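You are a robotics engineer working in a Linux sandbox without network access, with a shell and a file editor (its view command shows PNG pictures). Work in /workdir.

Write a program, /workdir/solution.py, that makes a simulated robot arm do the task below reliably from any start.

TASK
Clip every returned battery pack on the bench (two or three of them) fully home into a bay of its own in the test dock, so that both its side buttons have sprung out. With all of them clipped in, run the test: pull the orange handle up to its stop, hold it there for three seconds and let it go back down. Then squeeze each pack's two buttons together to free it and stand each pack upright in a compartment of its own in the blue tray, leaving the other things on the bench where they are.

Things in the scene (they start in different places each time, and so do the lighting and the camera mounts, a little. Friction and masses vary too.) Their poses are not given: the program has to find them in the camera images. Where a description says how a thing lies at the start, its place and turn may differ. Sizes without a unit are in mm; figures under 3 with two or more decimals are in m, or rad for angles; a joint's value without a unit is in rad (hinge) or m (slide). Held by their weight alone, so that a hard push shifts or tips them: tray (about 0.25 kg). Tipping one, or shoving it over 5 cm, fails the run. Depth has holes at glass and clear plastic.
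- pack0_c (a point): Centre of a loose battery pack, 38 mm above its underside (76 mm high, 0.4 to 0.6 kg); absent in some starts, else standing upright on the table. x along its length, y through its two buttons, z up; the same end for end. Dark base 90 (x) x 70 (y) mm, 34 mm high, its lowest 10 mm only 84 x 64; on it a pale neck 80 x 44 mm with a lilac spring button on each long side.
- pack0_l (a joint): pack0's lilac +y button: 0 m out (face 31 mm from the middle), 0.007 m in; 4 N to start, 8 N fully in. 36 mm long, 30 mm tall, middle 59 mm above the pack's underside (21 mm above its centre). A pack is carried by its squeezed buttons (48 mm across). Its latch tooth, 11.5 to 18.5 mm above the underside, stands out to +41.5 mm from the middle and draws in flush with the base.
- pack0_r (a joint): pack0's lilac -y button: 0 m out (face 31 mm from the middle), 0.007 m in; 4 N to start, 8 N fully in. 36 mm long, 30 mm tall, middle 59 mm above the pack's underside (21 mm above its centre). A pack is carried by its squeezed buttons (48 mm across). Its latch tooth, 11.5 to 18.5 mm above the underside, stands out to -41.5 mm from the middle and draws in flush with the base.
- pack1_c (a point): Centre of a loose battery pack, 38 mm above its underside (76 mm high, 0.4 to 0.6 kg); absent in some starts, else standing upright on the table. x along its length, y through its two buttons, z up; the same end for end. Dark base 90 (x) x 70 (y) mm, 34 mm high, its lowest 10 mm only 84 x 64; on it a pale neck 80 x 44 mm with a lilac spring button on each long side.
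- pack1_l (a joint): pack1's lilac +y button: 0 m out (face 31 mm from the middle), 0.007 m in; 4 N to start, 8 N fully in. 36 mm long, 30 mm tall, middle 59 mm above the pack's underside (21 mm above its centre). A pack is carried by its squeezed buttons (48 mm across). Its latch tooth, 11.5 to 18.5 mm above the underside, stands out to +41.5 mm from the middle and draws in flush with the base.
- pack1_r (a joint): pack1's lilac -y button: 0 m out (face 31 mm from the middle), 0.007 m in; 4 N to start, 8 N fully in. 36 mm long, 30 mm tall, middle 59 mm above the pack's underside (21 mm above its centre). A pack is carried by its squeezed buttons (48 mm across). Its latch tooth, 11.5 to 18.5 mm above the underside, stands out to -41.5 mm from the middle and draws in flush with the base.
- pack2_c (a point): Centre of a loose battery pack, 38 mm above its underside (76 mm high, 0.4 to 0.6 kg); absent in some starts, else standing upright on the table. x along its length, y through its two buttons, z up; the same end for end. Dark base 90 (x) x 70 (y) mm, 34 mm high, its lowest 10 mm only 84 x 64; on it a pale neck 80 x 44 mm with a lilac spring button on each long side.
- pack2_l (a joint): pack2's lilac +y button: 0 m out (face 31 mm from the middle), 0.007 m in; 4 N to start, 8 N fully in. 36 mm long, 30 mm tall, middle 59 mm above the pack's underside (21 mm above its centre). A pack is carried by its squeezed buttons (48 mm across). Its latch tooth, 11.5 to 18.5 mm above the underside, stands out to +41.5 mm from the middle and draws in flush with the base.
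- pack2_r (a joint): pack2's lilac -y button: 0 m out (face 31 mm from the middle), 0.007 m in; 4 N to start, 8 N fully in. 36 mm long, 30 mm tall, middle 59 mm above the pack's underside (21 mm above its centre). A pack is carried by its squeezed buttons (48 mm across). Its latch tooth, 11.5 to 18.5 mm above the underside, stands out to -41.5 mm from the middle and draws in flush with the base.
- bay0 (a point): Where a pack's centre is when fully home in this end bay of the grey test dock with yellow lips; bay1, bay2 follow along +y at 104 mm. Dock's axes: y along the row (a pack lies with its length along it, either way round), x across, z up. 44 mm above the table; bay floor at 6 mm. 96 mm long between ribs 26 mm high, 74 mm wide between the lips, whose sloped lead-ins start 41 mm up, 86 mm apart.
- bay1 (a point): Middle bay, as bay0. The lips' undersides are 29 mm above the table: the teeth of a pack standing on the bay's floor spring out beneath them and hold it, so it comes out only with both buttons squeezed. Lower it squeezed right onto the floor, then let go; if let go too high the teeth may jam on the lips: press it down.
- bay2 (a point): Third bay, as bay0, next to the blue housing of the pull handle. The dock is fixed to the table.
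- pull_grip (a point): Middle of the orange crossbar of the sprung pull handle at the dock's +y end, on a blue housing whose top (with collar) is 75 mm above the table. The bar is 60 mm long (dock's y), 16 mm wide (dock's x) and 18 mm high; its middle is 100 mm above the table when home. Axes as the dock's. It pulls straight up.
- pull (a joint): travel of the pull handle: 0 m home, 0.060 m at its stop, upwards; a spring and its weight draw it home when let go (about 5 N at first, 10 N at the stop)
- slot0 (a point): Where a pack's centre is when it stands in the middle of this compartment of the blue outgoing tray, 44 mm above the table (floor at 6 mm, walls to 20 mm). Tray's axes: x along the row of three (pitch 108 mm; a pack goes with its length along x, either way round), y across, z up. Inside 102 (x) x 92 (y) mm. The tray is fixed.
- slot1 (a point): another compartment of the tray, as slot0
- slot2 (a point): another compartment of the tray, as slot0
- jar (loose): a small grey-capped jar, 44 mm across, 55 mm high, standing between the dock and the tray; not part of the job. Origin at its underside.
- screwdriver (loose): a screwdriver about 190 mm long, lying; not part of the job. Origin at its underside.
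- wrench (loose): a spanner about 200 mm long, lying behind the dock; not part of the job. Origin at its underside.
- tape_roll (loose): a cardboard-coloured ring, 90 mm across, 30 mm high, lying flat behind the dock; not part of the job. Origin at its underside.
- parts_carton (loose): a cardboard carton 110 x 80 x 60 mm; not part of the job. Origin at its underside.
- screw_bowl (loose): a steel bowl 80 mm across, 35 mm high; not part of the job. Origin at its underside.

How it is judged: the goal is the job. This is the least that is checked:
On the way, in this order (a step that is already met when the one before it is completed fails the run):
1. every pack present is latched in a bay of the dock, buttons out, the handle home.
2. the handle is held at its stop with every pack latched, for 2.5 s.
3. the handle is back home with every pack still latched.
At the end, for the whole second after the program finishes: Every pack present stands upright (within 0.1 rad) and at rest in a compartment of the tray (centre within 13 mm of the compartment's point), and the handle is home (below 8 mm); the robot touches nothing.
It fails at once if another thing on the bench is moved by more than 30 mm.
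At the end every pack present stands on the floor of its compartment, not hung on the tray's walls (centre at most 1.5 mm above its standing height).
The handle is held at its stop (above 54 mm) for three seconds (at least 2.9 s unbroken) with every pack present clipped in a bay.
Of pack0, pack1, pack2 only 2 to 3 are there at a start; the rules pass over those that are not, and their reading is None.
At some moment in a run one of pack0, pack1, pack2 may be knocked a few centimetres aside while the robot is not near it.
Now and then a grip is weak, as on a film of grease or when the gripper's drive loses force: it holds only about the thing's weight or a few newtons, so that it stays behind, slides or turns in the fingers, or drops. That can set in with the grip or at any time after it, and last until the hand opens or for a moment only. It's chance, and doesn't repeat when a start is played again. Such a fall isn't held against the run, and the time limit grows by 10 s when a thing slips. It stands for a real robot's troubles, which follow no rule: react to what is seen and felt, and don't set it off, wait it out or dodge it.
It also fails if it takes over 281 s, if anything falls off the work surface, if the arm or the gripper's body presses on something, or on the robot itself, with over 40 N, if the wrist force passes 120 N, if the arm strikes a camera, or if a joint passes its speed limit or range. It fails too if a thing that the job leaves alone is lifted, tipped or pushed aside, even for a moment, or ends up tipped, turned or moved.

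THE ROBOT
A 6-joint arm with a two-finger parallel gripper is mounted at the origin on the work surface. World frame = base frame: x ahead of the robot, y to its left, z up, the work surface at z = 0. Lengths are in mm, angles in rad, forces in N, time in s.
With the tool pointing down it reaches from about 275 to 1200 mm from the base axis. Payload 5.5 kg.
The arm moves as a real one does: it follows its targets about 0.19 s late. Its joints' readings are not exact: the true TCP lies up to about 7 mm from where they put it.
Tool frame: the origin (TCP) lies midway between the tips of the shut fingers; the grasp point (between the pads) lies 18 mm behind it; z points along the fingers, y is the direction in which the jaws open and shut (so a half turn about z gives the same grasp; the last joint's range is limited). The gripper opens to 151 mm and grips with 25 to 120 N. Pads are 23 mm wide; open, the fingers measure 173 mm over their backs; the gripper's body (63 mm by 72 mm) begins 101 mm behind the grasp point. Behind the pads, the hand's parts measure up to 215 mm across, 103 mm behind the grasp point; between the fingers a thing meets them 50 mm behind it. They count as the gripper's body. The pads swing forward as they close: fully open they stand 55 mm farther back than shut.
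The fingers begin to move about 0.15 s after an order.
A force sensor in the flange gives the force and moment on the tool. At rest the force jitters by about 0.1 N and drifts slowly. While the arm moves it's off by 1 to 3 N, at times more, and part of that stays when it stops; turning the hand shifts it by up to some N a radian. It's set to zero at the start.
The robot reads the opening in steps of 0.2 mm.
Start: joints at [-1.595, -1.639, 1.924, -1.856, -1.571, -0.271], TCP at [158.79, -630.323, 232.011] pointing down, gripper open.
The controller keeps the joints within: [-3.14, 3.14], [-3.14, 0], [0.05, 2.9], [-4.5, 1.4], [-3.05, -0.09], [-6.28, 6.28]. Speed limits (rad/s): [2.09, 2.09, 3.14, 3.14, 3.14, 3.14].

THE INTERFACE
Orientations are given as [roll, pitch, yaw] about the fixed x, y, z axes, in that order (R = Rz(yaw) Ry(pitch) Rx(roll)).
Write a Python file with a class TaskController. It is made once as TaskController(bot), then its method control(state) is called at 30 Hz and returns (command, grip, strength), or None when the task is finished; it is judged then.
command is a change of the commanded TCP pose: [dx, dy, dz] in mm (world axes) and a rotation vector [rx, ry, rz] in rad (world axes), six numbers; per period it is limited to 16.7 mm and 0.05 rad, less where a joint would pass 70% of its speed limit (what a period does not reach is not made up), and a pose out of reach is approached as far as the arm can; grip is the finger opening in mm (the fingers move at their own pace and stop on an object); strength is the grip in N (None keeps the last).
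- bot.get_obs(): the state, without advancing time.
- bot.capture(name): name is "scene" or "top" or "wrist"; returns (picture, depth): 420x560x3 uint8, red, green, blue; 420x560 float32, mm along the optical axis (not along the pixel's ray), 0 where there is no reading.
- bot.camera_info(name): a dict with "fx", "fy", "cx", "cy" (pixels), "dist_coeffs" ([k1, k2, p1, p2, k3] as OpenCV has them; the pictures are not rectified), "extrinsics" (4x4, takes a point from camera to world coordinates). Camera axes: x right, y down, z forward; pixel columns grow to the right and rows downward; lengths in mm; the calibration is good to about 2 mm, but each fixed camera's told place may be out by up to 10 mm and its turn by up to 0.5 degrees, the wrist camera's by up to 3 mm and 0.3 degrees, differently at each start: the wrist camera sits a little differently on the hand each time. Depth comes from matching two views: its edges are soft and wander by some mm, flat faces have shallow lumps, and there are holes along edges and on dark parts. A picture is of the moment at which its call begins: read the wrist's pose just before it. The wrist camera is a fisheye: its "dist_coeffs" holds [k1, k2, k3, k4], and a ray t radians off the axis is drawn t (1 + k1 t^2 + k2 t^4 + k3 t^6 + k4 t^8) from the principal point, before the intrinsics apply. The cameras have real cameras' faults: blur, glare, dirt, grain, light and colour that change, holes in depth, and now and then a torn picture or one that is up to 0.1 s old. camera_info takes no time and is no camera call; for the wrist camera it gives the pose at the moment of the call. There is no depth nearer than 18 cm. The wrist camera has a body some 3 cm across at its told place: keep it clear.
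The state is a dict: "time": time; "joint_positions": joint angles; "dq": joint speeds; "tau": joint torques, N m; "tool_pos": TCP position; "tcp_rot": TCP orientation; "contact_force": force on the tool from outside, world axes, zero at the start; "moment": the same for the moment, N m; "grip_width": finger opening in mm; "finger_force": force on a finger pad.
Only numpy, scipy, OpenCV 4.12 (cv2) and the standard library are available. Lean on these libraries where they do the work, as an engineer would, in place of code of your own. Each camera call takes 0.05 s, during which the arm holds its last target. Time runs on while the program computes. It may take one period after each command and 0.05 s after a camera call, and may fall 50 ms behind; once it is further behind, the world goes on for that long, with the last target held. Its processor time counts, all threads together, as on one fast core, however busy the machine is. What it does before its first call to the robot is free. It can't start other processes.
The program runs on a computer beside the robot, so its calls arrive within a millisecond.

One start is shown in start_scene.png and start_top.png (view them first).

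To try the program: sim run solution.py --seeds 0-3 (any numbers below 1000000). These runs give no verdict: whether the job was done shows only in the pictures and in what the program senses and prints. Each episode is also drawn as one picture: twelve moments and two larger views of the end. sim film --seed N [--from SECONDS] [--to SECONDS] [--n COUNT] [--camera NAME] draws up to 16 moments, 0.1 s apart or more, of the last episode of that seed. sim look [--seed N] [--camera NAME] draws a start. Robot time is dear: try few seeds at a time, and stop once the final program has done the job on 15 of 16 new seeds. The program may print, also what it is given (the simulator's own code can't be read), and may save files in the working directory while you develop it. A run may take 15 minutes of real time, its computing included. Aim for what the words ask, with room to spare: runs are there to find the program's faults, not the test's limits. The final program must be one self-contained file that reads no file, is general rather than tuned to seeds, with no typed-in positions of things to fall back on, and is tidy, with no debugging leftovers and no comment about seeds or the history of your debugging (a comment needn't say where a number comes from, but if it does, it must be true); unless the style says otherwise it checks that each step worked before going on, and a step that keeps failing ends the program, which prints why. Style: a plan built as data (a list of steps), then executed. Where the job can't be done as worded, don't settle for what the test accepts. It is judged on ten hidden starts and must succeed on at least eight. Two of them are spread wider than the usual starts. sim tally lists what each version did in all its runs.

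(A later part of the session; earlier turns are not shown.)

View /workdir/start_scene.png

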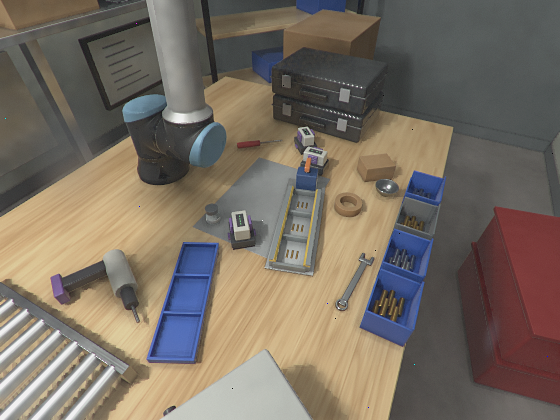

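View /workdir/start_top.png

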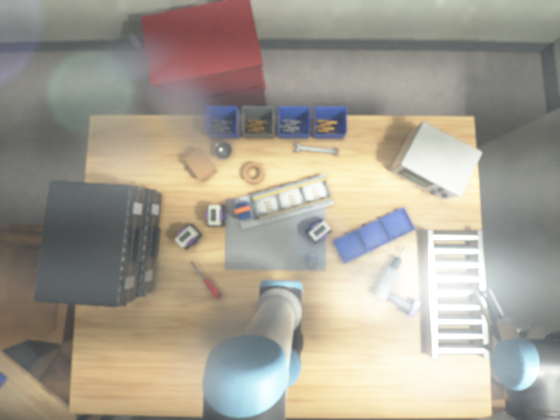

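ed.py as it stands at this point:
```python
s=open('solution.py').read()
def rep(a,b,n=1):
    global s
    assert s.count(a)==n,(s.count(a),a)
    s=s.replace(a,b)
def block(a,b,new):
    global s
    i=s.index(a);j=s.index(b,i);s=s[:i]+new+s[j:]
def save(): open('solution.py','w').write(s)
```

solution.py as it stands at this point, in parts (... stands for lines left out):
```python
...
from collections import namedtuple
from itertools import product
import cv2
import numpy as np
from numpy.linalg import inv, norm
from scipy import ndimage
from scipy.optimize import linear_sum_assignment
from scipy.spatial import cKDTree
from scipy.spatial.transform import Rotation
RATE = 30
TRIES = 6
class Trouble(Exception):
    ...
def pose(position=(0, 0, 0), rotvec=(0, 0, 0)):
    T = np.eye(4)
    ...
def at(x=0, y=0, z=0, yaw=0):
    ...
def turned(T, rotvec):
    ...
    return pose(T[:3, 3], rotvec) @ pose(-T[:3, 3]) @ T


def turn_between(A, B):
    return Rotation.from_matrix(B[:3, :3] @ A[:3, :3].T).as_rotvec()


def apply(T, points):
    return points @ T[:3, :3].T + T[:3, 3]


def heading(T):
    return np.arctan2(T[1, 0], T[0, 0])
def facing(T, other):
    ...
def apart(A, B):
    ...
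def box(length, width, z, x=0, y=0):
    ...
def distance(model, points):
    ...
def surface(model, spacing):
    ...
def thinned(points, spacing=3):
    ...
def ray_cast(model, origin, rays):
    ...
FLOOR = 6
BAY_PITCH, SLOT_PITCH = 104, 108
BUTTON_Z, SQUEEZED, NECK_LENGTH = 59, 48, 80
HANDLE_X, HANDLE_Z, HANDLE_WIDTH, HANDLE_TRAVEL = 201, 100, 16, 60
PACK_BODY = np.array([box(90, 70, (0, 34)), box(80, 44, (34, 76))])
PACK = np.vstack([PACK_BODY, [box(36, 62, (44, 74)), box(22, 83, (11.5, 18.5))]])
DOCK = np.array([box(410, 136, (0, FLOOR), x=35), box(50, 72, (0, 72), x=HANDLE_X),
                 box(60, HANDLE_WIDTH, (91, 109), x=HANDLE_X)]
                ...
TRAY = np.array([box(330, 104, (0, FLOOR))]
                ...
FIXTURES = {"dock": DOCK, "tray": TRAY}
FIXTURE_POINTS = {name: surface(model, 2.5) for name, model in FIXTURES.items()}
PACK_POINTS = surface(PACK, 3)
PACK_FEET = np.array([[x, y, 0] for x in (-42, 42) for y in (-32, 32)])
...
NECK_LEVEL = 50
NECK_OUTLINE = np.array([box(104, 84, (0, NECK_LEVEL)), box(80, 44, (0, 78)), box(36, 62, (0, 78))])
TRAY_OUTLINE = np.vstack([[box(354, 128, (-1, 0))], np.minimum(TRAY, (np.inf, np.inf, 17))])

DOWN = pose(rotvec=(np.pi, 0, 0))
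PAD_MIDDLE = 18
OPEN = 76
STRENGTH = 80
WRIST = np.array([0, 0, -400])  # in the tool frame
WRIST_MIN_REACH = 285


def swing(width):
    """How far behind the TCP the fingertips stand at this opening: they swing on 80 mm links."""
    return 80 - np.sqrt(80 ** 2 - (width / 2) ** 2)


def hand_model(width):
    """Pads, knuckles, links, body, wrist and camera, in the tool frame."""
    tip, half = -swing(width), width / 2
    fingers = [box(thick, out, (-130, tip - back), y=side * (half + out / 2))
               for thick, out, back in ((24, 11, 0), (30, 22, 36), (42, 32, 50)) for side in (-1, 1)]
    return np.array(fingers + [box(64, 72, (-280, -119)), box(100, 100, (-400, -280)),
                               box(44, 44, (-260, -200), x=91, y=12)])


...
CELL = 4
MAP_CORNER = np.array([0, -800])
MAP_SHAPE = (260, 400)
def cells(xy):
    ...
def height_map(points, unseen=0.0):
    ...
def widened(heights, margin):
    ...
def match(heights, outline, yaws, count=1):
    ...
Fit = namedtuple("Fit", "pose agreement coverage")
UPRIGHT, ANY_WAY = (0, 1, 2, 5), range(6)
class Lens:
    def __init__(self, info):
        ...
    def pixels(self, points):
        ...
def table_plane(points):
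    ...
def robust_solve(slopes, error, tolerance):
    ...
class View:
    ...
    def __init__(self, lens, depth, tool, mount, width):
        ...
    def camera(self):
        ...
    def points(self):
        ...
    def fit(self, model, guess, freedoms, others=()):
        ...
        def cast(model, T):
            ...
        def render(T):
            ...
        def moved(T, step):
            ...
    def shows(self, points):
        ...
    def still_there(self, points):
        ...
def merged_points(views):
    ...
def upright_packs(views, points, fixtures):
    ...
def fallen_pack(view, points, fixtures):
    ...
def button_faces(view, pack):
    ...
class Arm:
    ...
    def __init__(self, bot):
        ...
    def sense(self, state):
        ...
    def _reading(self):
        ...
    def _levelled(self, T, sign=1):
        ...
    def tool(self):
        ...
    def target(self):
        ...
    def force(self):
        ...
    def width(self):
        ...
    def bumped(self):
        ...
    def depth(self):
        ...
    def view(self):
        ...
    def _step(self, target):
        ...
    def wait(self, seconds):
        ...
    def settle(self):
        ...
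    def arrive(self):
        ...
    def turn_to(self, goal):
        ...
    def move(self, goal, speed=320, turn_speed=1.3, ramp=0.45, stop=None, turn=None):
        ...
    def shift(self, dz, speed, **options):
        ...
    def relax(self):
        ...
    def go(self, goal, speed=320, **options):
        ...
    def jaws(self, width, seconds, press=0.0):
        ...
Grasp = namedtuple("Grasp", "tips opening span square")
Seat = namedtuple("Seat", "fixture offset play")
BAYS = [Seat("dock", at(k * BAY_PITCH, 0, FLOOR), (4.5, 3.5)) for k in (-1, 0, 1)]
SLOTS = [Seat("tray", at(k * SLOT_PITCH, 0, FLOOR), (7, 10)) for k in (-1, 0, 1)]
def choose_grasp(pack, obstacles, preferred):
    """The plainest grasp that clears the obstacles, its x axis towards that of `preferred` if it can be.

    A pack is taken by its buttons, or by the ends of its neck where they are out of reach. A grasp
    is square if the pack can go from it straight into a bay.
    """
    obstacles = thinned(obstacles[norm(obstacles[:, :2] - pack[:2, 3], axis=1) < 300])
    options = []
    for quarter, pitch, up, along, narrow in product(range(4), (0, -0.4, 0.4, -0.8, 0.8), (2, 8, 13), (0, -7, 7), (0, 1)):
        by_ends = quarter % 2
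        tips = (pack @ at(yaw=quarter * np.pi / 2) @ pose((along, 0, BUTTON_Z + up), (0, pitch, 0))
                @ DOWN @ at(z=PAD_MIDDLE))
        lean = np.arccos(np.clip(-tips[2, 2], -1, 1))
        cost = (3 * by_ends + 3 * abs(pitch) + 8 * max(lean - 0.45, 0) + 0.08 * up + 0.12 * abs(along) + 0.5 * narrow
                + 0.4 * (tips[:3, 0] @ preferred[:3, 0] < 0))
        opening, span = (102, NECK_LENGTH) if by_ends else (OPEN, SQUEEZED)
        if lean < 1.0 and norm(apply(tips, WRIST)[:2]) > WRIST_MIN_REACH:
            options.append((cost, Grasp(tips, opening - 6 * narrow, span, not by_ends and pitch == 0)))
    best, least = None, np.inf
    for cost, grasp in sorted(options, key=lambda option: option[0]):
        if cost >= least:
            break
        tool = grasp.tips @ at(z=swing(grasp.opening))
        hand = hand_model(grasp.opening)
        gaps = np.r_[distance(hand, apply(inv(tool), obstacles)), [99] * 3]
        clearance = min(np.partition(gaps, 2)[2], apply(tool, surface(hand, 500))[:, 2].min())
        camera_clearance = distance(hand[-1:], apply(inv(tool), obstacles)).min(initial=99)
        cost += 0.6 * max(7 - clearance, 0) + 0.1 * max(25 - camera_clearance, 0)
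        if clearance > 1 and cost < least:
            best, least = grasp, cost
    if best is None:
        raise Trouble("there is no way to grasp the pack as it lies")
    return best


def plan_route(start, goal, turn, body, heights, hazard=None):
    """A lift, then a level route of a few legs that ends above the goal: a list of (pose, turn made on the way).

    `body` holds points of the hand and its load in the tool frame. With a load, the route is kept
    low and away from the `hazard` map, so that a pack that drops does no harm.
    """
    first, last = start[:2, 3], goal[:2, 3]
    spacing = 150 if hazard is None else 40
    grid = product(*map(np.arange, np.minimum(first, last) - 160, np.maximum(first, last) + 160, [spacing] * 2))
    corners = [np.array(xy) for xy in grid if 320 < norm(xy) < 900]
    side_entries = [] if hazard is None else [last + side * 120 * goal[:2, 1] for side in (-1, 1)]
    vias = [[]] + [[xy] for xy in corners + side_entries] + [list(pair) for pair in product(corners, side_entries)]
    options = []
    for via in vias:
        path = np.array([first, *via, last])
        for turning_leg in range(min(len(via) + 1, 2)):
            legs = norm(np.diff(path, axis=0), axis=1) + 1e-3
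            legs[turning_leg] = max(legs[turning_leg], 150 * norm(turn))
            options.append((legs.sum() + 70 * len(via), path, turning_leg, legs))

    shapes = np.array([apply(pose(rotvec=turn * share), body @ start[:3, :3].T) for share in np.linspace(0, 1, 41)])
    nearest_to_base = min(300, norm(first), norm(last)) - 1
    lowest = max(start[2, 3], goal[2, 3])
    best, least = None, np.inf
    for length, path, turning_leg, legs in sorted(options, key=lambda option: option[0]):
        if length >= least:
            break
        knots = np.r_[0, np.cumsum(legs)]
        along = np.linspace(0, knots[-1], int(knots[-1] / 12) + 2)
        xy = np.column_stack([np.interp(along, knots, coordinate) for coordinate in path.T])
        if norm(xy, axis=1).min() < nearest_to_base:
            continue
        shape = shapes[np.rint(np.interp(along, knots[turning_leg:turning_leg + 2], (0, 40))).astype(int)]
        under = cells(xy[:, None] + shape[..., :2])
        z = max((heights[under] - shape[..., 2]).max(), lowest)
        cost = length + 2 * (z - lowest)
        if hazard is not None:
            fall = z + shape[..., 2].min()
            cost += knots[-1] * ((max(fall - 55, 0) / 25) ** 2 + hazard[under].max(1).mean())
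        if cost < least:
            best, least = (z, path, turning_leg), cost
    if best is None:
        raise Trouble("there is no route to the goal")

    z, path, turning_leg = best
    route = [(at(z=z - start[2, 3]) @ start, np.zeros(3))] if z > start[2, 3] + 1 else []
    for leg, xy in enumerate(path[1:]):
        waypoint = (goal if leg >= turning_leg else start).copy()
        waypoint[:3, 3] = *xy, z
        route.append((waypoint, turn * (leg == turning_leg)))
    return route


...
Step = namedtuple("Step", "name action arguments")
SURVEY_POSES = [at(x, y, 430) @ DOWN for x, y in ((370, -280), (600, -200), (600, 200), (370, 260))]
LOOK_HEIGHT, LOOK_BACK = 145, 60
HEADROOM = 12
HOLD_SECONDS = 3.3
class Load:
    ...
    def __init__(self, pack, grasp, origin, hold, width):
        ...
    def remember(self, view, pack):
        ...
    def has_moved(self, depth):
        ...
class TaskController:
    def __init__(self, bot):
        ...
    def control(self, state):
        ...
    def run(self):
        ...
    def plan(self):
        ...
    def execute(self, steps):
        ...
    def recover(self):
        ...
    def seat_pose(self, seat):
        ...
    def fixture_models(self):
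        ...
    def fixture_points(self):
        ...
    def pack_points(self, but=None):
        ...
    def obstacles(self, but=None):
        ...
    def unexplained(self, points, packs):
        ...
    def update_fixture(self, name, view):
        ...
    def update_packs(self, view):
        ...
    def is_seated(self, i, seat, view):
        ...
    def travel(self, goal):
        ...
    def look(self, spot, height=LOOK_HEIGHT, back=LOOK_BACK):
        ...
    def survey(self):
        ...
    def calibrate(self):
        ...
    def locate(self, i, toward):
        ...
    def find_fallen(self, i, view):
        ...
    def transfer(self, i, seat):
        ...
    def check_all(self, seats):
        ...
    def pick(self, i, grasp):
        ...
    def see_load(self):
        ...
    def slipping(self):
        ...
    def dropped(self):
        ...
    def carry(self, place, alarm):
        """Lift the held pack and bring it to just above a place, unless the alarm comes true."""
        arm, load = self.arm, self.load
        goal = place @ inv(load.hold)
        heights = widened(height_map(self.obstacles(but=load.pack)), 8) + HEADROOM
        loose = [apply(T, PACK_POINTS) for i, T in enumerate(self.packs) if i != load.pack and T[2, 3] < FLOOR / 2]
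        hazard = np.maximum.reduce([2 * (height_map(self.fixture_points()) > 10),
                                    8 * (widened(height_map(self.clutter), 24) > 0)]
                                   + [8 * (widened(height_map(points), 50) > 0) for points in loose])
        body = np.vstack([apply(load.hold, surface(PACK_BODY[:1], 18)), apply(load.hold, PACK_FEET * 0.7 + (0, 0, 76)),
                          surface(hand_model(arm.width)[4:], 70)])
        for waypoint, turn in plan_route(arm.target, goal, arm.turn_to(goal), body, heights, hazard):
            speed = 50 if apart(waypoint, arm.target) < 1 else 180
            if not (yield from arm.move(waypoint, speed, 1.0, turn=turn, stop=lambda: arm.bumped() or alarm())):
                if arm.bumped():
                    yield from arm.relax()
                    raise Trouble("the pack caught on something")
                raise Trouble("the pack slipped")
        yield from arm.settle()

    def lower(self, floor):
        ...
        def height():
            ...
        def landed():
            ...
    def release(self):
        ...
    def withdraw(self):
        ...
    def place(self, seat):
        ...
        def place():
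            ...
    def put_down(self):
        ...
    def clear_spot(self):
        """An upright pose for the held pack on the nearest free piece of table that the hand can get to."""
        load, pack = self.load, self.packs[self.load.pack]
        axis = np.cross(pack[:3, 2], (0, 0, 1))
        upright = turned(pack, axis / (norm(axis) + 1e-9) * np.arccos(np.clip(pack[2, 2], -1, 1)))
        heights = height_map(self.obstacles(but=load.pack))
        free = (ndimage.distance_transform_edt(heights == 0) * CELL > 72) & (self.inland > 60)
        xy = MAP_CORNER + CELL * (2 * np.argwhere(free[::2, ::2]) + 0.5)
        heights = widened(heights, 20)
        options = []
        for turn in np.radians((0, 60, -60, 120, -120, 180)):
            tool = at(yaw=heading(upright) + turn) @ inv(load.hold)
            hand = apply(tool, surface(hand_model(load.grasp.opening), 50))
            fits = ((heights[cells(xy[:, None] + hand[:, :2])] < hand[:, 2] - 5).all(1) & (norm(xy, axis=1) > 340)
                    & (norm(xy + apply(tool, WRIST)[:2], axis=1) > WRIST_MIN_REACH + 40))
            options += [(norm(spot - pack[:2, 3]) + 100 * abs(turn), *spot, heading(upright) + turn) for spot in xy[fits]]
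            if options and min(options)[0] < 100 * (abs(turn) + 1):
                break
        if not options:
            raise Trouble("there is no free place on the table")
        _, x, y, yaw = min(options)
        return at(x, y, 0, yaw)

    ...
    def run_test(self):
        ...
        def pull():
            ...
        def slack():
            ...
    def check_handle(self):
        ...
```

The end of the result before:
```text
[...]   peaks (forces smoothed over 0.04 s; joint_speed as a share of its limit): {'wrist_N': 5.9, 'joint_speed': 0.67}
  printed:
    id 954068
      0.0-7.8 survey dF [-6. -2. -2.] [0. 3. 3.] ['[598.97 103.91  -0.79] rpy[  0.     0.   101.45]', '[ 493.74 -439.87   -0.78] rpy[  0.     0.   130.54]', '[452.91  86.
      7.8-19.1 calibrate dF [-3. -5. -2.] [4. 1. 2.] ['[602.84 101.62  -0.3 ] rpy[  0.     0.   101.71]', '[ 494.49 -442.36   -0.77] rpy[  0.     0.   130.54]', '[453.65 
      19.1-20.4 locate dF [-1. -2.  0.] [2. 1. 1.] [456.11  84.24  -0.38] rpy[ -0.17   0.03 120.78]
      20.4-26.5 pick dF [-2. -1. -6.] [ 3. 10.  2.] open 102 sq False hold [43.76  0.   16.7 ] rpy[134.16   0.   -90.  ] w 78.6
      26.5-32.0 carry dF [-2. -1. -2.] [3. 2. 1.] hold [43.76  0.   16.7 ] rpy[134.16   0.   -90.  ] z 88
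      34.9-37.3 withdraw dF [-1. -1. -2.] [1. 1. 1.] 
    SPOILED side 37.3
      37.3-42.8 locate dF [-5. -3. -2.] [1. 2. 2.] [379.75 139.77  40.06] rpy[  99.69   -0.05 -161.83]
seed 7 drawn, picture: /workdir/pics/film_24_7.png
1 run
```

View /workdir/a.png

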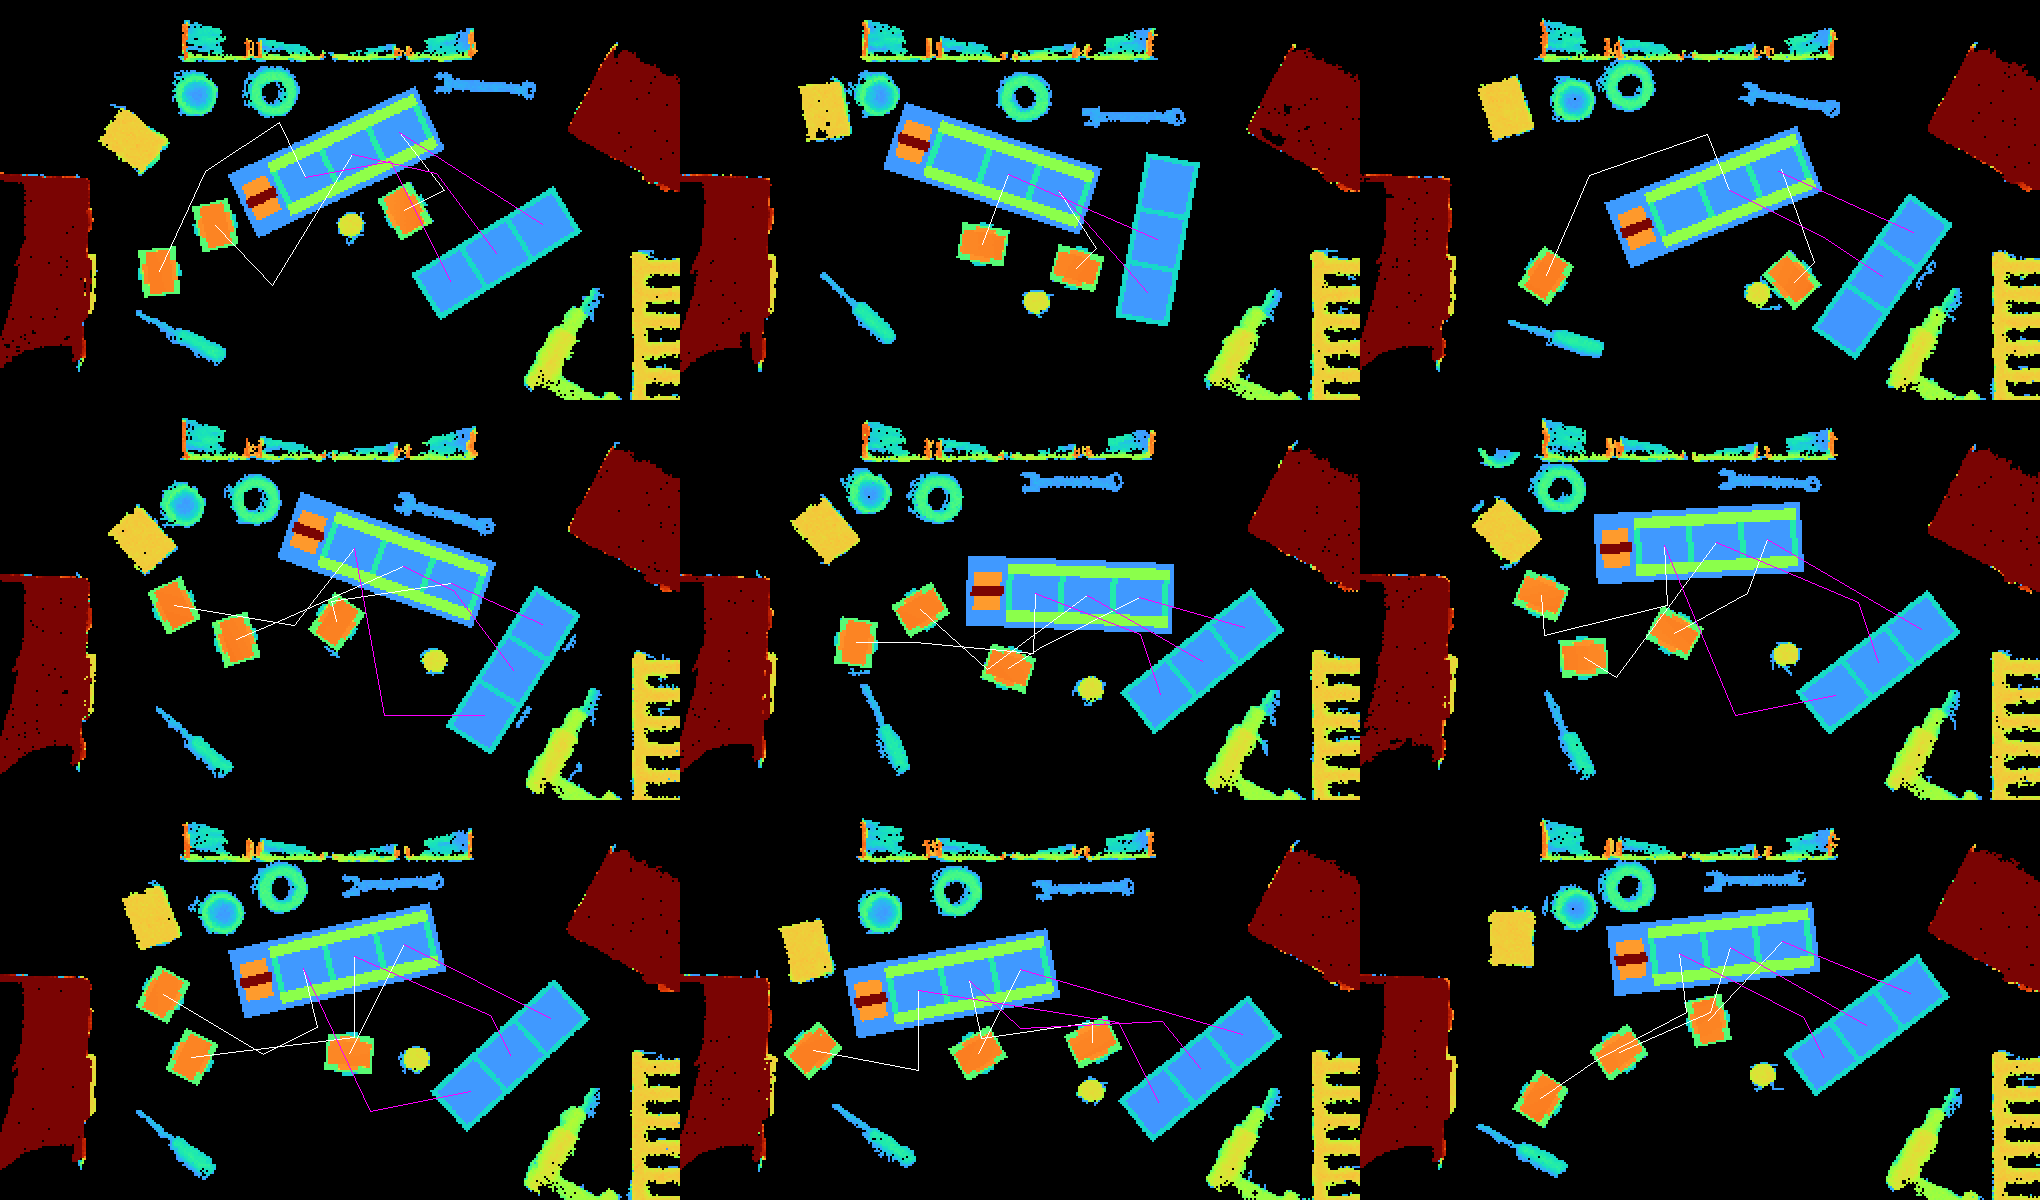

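```bash
cd /workdir; python3 - <<'E'
from ed import *
rep('''    """Pads, knuckles, links, body, wrist and camera, in the tool frame."""''','''    """Pads, knuckles, links, body, flange, the arm's wrist joints and the camera, in the tool frame."""''')
rep('''box(100, 100, (-400, -280)),
                               box(44''','''box(100, 100, (-340, -280)),
                               box(280, 280, (-500, -340)), box(44''')
rep("axis=1) < 300])","axis=1) < 550])")
rep('''    for quarter, pitch, up, along, narrow in product(range(4), (0, -0.4, 0.4, -0.8, 0.8), (2, 8, 13), (0, -7, 7), (0, 1)):''','''    pitches = (0, -0.4, 0.4, -0.8, 0.8, -1.4, 1.4)
    for quarter, pitch, up, along, narrow in product(range(4), pitches, (2, 8, 13), (0, -7, 7), (0, 1)):''')
rep("if lean < 1.0 and","if lean < MAX_LEAN and")
rep("WRIST_MIN_REACH = 285\n","WRIST_MIN_REACH = 285\nMAX_LEAN = 0.85\n")
rep('''        """An upright pose for the held pack on the nearest free piece of table that the hand can get to."""''','''        """A pose for the held pack on the nearest free piece of table that the hand can get to.

        It is upright, or as near to it as the hand can lean: from there the pack falls onto its base.
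        """''')
block("        axis = np.cross(pack[:3, 2]","        heights = height_map(self.obstacles(but=load.pack))",'''        upright = turned(pack, towards_vertical(pack[:3, 2]))
        lean = towards_vertical(-(upright @ inv(load.hold))[:3, 2])
        attitude = turned(upright, lean * max(1 - MAX_LEAN / (norm(lean) + 1e-9), 0))
        attitude[:3, 3] = 0, 0, -(PACK_FEET @ attitude[2, :3]).min()
''')
rep("tool = at(yaw=heading(upright) + turn) @ inv(load.hold)","tool = at(yaw=turn) @ attitude @ inv(load.hold)")
rep("*spot, heading(upright) + turn) for","*spot, turn) for")
rep('''        _, x, y, yaw = min(options)
        return at(x, y, 0, yaw)''','''        _, x, y, turn = min(options)
        return at(x, y, 0, turn) @ attitude''')
rep('''def apply(T, points):''','''def towards_vertical(direction):
    """The rotation vector that makes a direction point straight up."""
    return Rotation.align_vectors([(0, 0, 1)], [direction])[0].as_rotvec()


def apply(T, points):''')
rep("    nearest_to_base = min(300, norm(first), norm(last)) - 1\n","    wrists = np.array([pose(rotvec=turn * share)[:2, :3] @ start[:3, :3] @ WRIST for share in shares])\n    reach = min(WRIST_MIN_REACH + 15, norm(first + wrists[0]), norm(last + wrists[-1])) - 1\n")
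rep("    shapes = np.array([apply(pose(rotvec=turn * share), body @ start[:3, :3].T) for share in np.linspace(0, 1, 41)])\n","""    attitudes = Rotation.from_rotvec(np.linspace((0, 0, 0), turn, 41)).as_matrix() @ start[:3, :3]
    shapes = body @ attitudes.transpose(0, 2, 1)
""")
rep("np.array([pose(rotvec=turn * share)[:2, :3] @ start[:3, :3] @ WRIST for share in shares])","(attitudes @ WRIST)[:, :2]")
block("        if norm(xy, axis=1).min() < nearest_to_base:","        under = cells(xy",'''        phase = np.rint(np.interp(along, knots[turning_leg:turning_leg + 2], (0, 40))).astype(int)
        if norm(xy + wrists[phase], axis=1).min() < reach:
            continue
        shape = shapes[phase]
''')
rep("surface(hand_model(arm.width)[4:], 70)","surface(hand_model(arm.width)[4:], 100)")
save()
E
python3 o5.py; sed -i 's/(0,.8,0)/(0,.75,0)/g' inj2.py; sim run inj2.py --seeds 7 | cut -c1-170
```

```text
['54/0.25', '52/0.46', '70/0.51', '52/0.50', '52/0.52', '70/0.52']
['52/0.20', '52/0.23', '52/0.44', '52/0.53']
['53/0.28', '84/0.66', '52/0.45', '52/0.51']
['52/0.35', '53/0.58', '53/0.53', '52/0.33', '52/0.47', '69/0.62']
['52/0.43', '83/0.41', '52/0.53', '52/0.34', '52/0.41', '52/0.49']
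['53/0.41', '52/0.54', '52/0.40', '52/0.52', '52/0.68', '52/0.75']
['52/0.38', '52/0.66', '52/0.39', '52/0.47', '52/0.54', '70/0.68']
['52/0.31', '52/0.45', '52/0.46', '52/0.70', '52/0.80', '69/0.86']
['52/0.39', '52/0.51', '53/0.62', '52/0.41', '52/0.49', '52/0.62']
seed 7: ran (146.4 s, 17.4 s of it while the program computed)
  peaks (forces smoothed over 0.04 s; joint_speed as a share of its limit): {'wrist_N': 23.79, 'joint_speed': 0.67}
  printed:
    id 103451
      0.0-7.8 survey dF [-6. -2. -2.] [0. 3. 3.] ['[598.97 103.91  -0.79] rpy[  0.     0.   101.45]', '[ 493.74 -439.87   -0.78] rpy[  0.     0.   130.54]', '[452.91  86.
      7.8-18.8 calibrate dF [-4. -4. -2.] [4. 2. 3.] ['[602.9  101.68  -0.3 ] rpy[  0.     0.   101.76]', '[ 494.37 -442.27   -0.77] rpy[  0.     0.   130.54]', '[453.54 
      18.8-20.1 locate dF [-1. -2. -1.] [3. 1. 0.] [456.2   84.1   -0.31] rpy[ -0.23   0.06 120.92]
      20.1-26.3 pick dF [-2. -1. -6.] [2. 7. 3.] open 102 sq False hold [41.58  0.   18.84] rpy[137.03  -0.   -90.  ] w 78.6
      26.3-32.1 carry dF [-0. -1. -2.] [3. 1. 1.] hold [41.58  0.   18.84] rpy[137.03  -0.   -90.  ] z 142
      36.2-38.6 withdraw dF [-1. -1. -1.] [1. 1. 1.] 
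    SPOILED side 38.6
      38.6-43.9 locate dF [-5. -2. -3.] [1. 3. 1.] [379.04 142.16  40.14] rpy[  99.74   -0.07 -161.25]
      43.9-50.1 pick dF [-3. -5. -1.] [1. 0. 2.] open 102 sq False hold [-60.11  -0.   -15.43] rpy[-99.79   0.   -90.  ] w 78.6
      50.8-55.2 carry dF [-1. -2. -7.] [1. 3. 0.] hold [-60.11  -0.   -15.43] rpy[-99.79   0.   -90.  ] z 30
      55.2-56.9 lower dF [-1. -1. -0.] [0. 1. 4.] gap -2.46
      56.9-58.5 release dF [-0. -1. -3.] [2. 1. 3.] 
      50.1-58.5 put_down dF [-2. -3. -7.] [1. 3. 5.] 
      58.5-60.3 withdraw dF [-1. -1. -1.] [1. 1. 2.] 
      60.3-62.6 locate dF [-2. -1. -2.] [1. 7. 2.] [379.54 138.66  -0.41] rpy[-0.29  0.06 19.31]
      62.6-66.6 pick dF [-6. -4. -1.] [ 1.  1. 18.] open 76 sq True hold [-0.23 -0.2  40.96] rpy[180.    -0.46   0.  ] w 42.0
      66.6-72.4 carry dF [-4. -4. -6.] [0. 1. 0.] hold [-0.23 -0.2  40.96] rpy[180.    -0.46   0.  ] z 52
         fix dock True [-0.93  0.06 -0.08] rpy[ 0.    0.   -0.05]
      72.7-75.1 lower dF [-3. -1. -1.] [ 1.  2. 18.] gap 0.25
      75.1-76.3 release dF [ -1.  -2. -17.] [6. 0. 3.] 
      76.3-77.3 withdraw dF [-1. -1. -2.] [0. 1. 1.] 
      77.3-78.3 locate dF [-1. -1. -1.] [1. 2. 1.] [624.47  -1.26   5.77] rpy[ -0.51   0.12 101.95]
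         fix dock True [ 0.39  0.27 -0.1 ] rpy[ 0.   0.  -0.2]
         78.3 seated 0 dock True [-0.64 -0.92  0.24] rpy[-0.51  0.12  0.44] [30.96 30.31]
      78.3-80.2 locate dF [-1. -2. -1.] [2. 2. 1.] [ 477.28 -148.32   -0.21] rpy[  0.2    0.27 116.48]
      80.2-87.5 pick dF [-1. -1. -2.] [ 6.  4. 19.] open 76 sq False hold [43.29  0.05 25.19] rpy[180.   -41.77 180.  ] w 42.2
      87.5-91.5 carry dF [ -1.  -2. -11.] [2. 1. 0.] hold [43.29  0.05 25.19] rpy[180.   -41.77 180.  ] z 88
      94.3-96.2 withdraw dF [-0. -2. -3.] [1. 1. 1.] 
    SPOILED end 96.2
      96.2-111.3 locate dF [-9. -4. -2.] [1. 3. 3.] [ 608.07 -231.45   43.88] rpy[-5.37 89.13 63.5 ]
      111.3-116.3 pick dF [-2. -2. -6.] [4. 4. 1.] open 76 sq False hold [-60.72   0.35 -10.24] rpy[180.   -81.21   0.  ] w 42.4
      116.6-120.2 carry dF [-2. -3. -2.] [1. 1. 1.] hold [-60.59   0.25  -9.92] rpy[-180.    -80.89    0.  ] z 36
      120.2-121.8 lower dF [-6. -1. -0.] [ 0.  0. 25.] gap -0.89
      121.8-123.0 release dF [ -1.  -2. -20.] [8. 1. 3.] 
      116.3-123.0 put_down dF [-9. -3. -2.] [ 1.  2. 27.] 
      123.0-124.8 withdraw dF [-1. -1. -2.] [0. 1. 1.] 
      124.8-126.3 locate dF [-0. -0. -3.] [3. 3. 2.] [ 610.24 -228.15   -0.11] rpy[-0.06  0.28 70.14]
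      126.3-130.3 pick dF [-4. -1. -1.] [ 4.  2. 15.] open 76 sq True hold [-0.72 -0.02 41.38] rpy[-180.     -0.18    0.  ] w 42.0
      130.3-137.4 carry dF [-2. -3. -7.] [0. 2. 0.] hold [-0.72 -0.02 41.38] rpy[-180.     -0.18    0.  ] z 93
         fix dock True [ 0.37 -0.83  0.13] rpy[0.   0.   0.49]
      137.8-141.4 lower dF [-5. -0. -1.] [ 1.  1. 21.] gap -0.04
      141.4-142.6 release dF [ -0.  -1. -20.] [7. 0. 0.] 
      142.6-143.6 withdraw dF [-1. -1. -2.] [0. 1. 1.] 
      143.6-144.6 locate dF [-0. -1. -2.] [1. 2. 0.] [603.41 102.01   5.71] rpy[ -0.53  -0.   102.52]
         fix dock True [-0.12  0.67 -0.07] rpy[ 0.    0.   -0.33]
         144.6 seated 1 dock True [ 0.51 -0.73  0.13] rpy[-0.53 -0.    0.84] [30.62 30.69]
    The job is done.
seed 7 drawn, picture: /workdir/pics/film_25_7.png
1 run
```

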